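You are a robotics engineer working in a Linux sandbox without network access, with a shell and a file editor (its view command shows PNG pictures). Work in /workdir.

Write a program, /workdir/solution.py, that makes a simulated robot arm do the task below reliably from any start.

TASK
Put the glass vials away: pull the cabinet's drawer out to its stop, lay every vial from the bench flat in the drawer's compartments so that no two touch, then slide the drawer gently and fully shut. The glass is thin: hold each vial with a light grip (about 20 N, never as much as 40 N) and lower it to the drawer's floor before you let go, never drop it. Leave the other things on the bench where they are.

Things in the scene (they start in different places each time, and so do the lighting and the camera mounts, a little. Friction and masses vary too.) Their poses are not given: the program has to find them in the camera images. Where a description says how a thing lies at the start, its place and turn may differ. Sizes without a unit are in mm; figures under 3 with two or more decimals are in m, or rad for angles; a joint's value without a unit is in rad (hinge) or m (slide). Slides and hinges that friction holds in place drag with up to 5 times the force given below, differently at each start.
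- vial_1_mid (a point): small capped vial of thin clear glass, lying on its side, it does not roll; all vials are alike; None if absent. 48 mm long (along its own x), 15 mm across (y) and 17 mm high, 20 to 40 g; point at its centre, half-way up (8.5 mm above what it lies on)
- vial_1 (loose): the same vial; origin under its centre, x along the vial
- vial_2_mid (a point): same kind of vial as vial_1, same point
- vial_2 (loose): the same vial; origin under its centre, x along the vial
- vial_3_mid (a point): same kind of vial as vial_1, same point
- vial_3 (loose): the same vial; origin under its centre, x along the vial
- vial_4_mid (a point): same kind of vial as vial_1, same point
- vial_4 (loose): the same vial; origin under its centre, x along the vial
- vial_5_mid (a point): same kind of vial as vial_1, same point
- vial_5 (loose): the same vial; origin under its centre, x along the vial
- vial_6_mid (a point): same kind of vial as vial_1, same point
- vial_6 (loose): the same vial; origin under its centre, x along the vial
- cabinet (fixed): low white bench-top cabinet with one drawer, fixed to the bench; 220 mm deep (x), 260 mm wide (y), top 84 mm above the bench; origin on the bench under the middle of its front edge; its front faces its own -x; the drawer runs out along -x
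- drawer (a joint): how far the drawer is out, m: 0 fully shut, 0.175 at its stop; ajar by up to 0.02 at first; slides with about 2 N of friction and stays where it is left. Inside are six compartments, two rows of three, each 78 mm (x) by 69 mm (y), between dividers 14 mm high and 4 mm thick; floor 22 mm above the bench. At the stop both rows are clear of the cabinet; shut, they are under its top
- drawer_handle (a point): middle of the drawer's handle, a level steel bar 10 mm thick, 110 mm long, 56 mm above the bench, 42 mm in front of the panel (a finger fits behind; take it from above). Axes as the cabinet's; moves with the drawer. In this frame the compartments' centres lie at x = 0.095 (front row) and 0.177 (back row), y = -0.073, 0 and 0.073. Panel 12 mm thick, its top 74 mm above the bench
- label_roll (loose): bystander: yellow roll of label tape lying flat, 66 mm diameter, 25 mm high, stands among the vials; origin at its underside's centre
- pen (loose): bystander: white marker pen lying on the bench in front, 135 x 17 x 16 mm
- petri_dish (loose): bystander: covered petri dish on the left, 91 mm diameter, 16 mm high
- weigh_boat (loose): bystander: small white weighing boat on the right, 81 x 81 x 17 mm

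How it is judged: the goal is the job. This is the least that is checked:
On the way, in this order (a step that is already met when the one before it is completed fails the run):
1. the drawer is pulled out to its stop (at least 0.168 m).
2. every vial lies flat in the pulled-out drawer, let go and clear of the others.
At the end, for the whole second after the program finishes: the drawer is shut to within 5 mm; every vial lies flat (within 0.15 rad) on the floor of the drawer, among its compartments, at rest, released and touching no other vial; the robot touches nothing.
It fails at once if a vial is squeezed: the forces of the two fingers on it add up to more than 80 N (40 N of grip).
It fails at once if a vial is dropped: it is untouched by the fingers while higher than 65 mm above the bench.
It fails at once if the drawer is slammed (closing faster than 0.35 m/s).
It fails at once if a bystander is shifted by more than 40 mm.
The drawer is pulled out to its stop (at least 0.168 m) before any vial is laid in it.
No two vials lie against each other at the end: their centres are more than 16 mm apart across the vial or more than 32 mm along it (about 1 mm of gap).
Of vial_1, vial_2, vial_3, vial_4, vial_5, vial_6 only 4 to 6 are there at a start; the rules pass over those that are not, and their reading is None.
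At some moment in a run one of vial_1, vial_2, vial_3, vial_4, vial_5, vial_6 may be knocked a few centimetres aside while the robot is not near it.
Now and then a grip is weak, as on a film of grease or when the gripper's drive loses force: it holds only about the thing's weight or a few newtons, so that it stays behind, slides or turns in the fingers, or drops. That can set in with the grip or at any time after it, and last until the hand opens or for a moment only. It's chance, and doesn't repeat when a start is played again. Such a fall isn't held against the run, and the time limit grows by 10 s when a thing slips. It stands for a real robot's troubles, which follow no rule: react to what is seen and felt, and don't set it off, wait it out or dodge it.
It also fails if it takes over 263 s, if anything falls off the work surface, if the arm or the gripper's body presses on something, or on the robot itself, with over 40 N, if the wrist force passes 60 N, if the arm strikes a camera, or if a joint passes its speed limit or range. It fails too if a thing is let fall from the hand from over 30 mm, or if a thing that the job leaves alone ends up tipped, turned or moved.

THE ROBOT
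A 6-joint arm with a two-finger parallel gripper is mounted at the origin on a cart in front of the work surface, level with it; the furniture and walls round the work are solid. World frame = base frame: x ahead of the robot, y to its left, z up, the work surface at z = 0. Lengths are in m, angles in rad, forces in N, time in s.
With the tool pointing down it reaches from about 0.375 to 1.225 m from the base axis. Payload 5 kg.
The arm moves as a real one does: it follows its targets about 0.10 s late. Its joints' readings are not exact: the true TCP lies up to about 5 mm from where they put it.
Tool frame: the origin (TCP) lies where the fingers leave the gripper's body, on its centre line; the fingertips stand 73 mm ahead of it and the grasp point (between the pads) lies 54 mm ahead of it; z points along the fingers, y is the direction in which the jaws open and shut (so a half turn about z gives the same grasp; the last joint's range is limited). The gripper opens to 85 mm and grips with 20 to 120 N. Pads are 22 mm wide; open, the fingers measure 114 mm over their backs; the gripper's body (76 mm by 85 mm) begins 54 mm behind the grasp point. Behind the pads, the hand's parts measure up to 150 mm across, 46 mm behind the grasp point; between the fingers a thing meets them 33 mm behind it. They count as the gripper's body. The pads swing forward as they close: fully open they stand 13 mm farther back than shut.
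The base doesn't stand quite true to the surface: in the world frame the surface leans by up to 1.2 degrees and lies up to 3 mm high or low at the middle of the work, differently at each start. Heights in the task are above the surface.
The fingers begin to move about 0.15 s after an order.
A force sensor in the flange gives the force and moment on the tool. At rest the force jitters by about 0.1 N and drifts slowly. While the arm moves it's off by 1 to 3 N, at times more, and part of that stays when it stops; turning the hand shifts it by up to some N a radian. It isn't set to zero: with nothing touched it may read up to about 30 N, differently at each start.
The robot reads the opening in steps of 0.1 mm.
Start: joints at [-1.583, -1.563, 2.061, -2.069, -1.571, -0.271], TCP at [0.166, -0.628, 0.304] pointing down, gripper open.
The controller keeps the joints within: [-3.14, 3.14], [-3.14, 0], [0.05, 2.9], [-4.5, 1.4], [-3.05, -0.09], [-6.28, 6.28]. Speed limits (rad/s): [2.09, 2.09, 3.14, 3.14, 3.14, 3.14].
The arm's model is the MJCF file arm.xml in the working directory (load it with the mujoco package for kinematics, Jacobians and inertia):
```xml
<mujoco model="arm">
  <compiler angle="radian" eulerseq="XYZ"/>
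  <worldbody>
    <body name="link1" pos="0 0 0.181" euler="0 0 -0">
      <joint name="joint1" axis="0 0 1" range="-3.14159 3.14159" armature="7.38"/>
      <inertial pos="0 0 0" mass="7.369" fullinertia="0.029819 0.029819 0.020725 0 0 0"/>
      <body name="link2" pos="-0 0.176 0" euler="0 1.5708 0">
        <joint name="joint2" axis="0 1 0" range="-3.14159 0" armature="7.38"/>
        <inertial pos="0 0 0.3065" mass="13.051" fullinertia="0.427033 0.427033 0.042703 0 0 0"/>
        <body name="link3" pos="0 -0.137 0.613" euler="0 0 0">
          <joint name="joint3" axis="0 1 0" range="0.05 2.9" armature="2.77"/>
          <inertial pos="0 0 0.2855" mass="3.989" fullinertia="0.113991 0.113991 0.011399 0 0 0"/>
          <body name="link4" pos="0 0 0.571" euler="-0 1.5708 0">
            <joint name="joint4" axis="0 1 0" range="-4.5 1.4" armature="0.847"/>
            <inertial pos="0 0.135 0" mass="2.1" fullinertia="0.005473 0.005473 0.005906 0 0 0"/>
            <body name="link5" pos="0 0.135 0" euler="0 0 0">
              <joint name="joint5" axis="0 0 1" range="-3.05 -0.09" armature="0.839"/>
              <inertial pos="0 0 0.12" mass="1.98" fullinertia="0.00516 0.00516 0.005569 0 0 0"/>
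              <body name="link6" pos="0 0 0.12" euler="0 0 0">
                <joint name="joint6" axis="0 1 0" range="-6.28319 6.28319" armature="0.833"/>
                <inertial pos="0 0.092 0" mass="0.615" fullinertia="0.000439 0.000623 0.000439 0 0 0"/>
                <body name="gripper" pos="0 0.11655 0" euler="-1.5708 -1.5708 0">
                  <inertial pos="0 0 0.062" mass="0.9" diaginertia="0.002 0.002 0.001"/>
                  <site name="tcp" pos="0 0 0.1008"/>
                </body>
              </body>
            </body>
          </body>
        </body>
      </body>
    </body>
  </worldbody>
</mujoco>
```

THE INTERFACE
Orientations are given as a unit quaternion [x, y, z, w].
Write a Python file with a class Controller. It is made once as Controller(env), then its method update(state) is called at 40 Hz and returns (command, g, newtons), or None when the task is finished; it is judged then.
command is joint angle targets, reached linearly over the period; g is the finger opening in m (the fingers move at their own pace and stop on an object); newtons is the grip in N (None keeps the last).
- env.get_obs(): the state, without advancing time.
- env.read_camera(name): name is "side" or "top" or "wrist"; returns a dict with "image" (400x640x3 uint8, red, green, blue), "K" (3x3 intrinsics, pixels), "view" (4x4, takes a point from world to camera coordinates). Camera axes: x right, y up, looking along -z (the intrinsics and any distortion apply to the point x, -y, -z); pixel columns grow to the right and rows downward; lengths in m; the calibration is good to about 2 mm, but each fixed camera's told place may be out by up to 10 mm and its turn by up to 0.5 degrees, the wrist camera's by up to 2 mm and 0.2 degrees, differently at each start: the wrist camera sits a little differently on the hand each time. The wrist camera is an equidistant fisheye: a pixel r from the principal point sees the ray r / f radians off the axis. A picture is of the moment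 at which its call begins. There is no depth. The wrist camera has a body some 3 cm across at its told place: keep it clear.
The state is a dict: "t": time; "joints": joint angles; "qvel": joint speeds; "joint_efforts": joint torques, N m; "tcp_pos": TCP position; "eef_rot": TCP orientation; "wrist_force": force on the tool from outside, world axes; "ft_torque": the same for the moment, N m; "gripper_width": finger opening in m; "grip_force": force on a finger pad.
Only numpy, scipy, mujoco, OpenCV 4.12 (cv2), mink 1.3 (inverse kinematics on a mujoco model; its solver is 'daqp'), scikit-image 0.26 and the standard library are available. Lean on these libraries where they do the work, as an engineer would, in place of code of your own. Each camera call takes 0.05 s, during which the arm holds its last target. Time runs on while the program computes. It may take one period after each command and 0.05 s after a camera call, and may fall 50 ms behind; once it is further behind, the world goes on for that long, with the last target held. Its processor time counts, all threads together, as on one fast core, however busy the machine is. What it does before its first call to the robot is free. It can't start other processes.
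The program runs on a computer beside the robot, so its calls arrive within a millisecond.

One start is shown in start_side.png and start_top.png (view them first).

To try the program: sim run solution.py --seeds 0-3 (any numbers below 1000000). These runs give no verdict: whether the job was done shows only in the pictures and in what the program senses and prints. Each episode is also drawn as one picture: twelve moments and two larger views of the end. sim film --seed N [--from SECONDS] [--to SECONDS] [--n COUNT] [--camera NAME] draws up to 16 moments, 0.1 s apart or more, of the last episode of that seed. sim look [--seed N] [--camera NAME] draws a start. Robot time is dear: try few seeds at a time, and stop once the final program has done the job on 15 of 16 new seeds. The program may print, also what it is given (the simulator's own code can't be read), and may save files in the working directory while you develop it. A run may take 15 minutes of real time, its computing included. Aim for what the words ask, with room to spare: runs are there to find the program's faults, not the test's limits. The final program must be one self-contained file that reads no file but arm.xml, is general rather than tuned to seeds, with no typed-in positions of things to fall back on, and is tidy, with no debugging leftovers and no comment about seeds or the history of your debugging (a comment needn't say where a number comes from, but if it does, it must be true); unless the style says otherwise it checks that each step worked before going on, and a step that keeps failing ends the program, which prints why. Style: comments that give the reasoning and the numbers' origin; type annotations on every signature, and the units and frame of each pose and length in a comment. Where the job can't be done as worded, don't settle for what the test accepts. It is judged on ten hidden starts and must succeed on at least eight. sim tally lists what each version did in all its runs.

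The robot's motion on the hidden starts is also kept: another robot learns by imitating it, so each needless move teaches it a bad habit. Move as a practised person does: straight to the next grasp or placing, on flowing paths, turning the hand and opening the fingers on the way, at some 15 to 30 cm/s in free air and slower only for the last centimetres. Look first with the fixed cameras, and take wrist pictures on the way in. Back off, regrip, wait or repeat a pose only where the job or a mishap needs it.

View /workdir/start_side.png

View /workdir/start_top.png

```bash
cd /workdir; ls -la; cat arm.xml | head -5; sim --help; sim run --help; sim look --help; sim film --help; nproc; python -V
```

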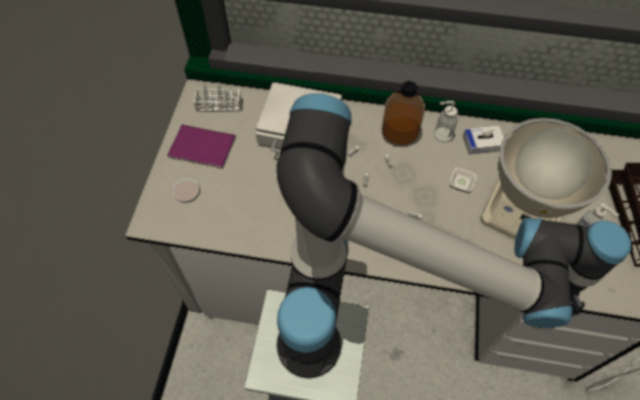

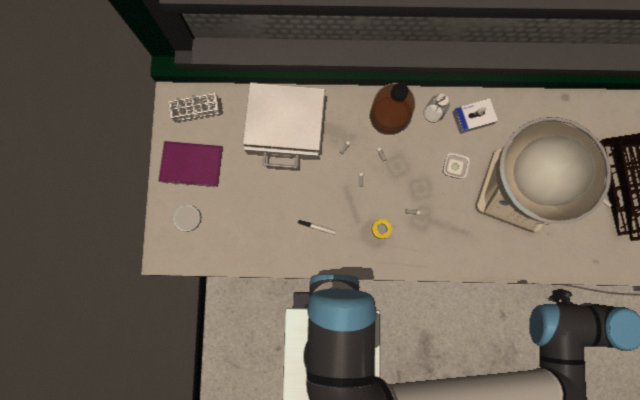

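```text
total 660
drwxr-xr-x  3 agent agent   4096 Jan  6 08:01 .
drwxr-xr-x 23 root  root    4096 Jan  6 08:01 ..
-rw-r--r--  1 agent agent   1916 Jan  1  1970 arm.xml
drwxr-xr-x  2 agent agent   4096 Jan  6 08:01 pics
-rw-r--r--  1 agent agent 325299 Jan  1  1970 start_side.png
-rw-r--r--  1 agent agent 327737 Jan  1  1970 start_top.png
<mujoco model="arm">
  <compiler angle="radian" eulerseq="XYZ"/>
  <worldbody>
    <body name="link1" pos="0 0 0.181" euler="0 0 -0">
      <joint name="joint1" axis="0 0 1" range="-3.14159 3.14159" armature="7.38"/>
usage: sim [-h] {run,look,film,tally} ...

positional arguments:
  {run,look,film,tally}

options:
  -h, --help            show this help message and exit
usage: sim run [-h] [--seeds SEEDS] [--film] program

positional arguments:
  program

options:
  -h, --help     show this help message and exit
  --seeds SEEDS
  --film
usage: sim look [-h] [--seed SEED] [--camera CAMERA]

options:
  -h, --help       show this help message and exit
  --seed SEED
  --camera CAMERA
usage: sim film [-h] [--seed SEED] [--from START] [--to STOP] [--n N]
                [--camera CAMERA]

options:
  -h, --help       show this help message and exit
  --seed SEED
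  --from START
  --to STOP
  --n N
  --camera CAMERA
4
Python 3.13.15
```

```bash
cd /workdir; for s in 1 2 3; do sim look --seed $s --camera top; done; sim look --seed 1 --camera wrist; sim look --seed 1; ls pics; sim tally
```

```text
picture: /workdir/pics/look_1.png
picture: /workdir/pics/look_2.png
picture: /workdir/pics/look_3.png
picture: /workdir/pics/look_4.png
picture: /workdir/pics/look_5.png
look_1.png
look_2.png
look_3.png
look_4.png
look_5.png
no runs yet
```

View /workdir/pics/look_1.png

View /workdir/pics/look_2.png

View /workdir/pics/look_3.png

View /workdir/pics/look_4.png

View /workdir/pics/look_5.png

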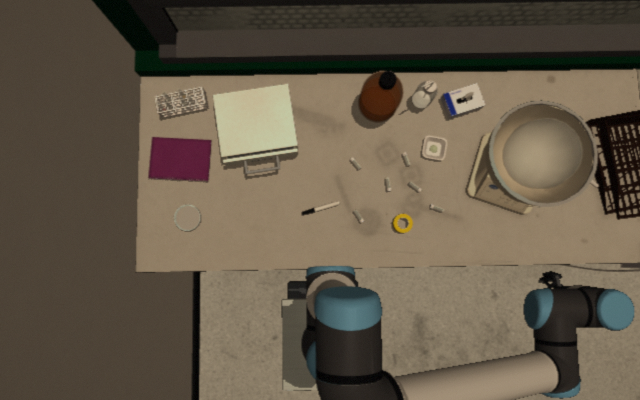

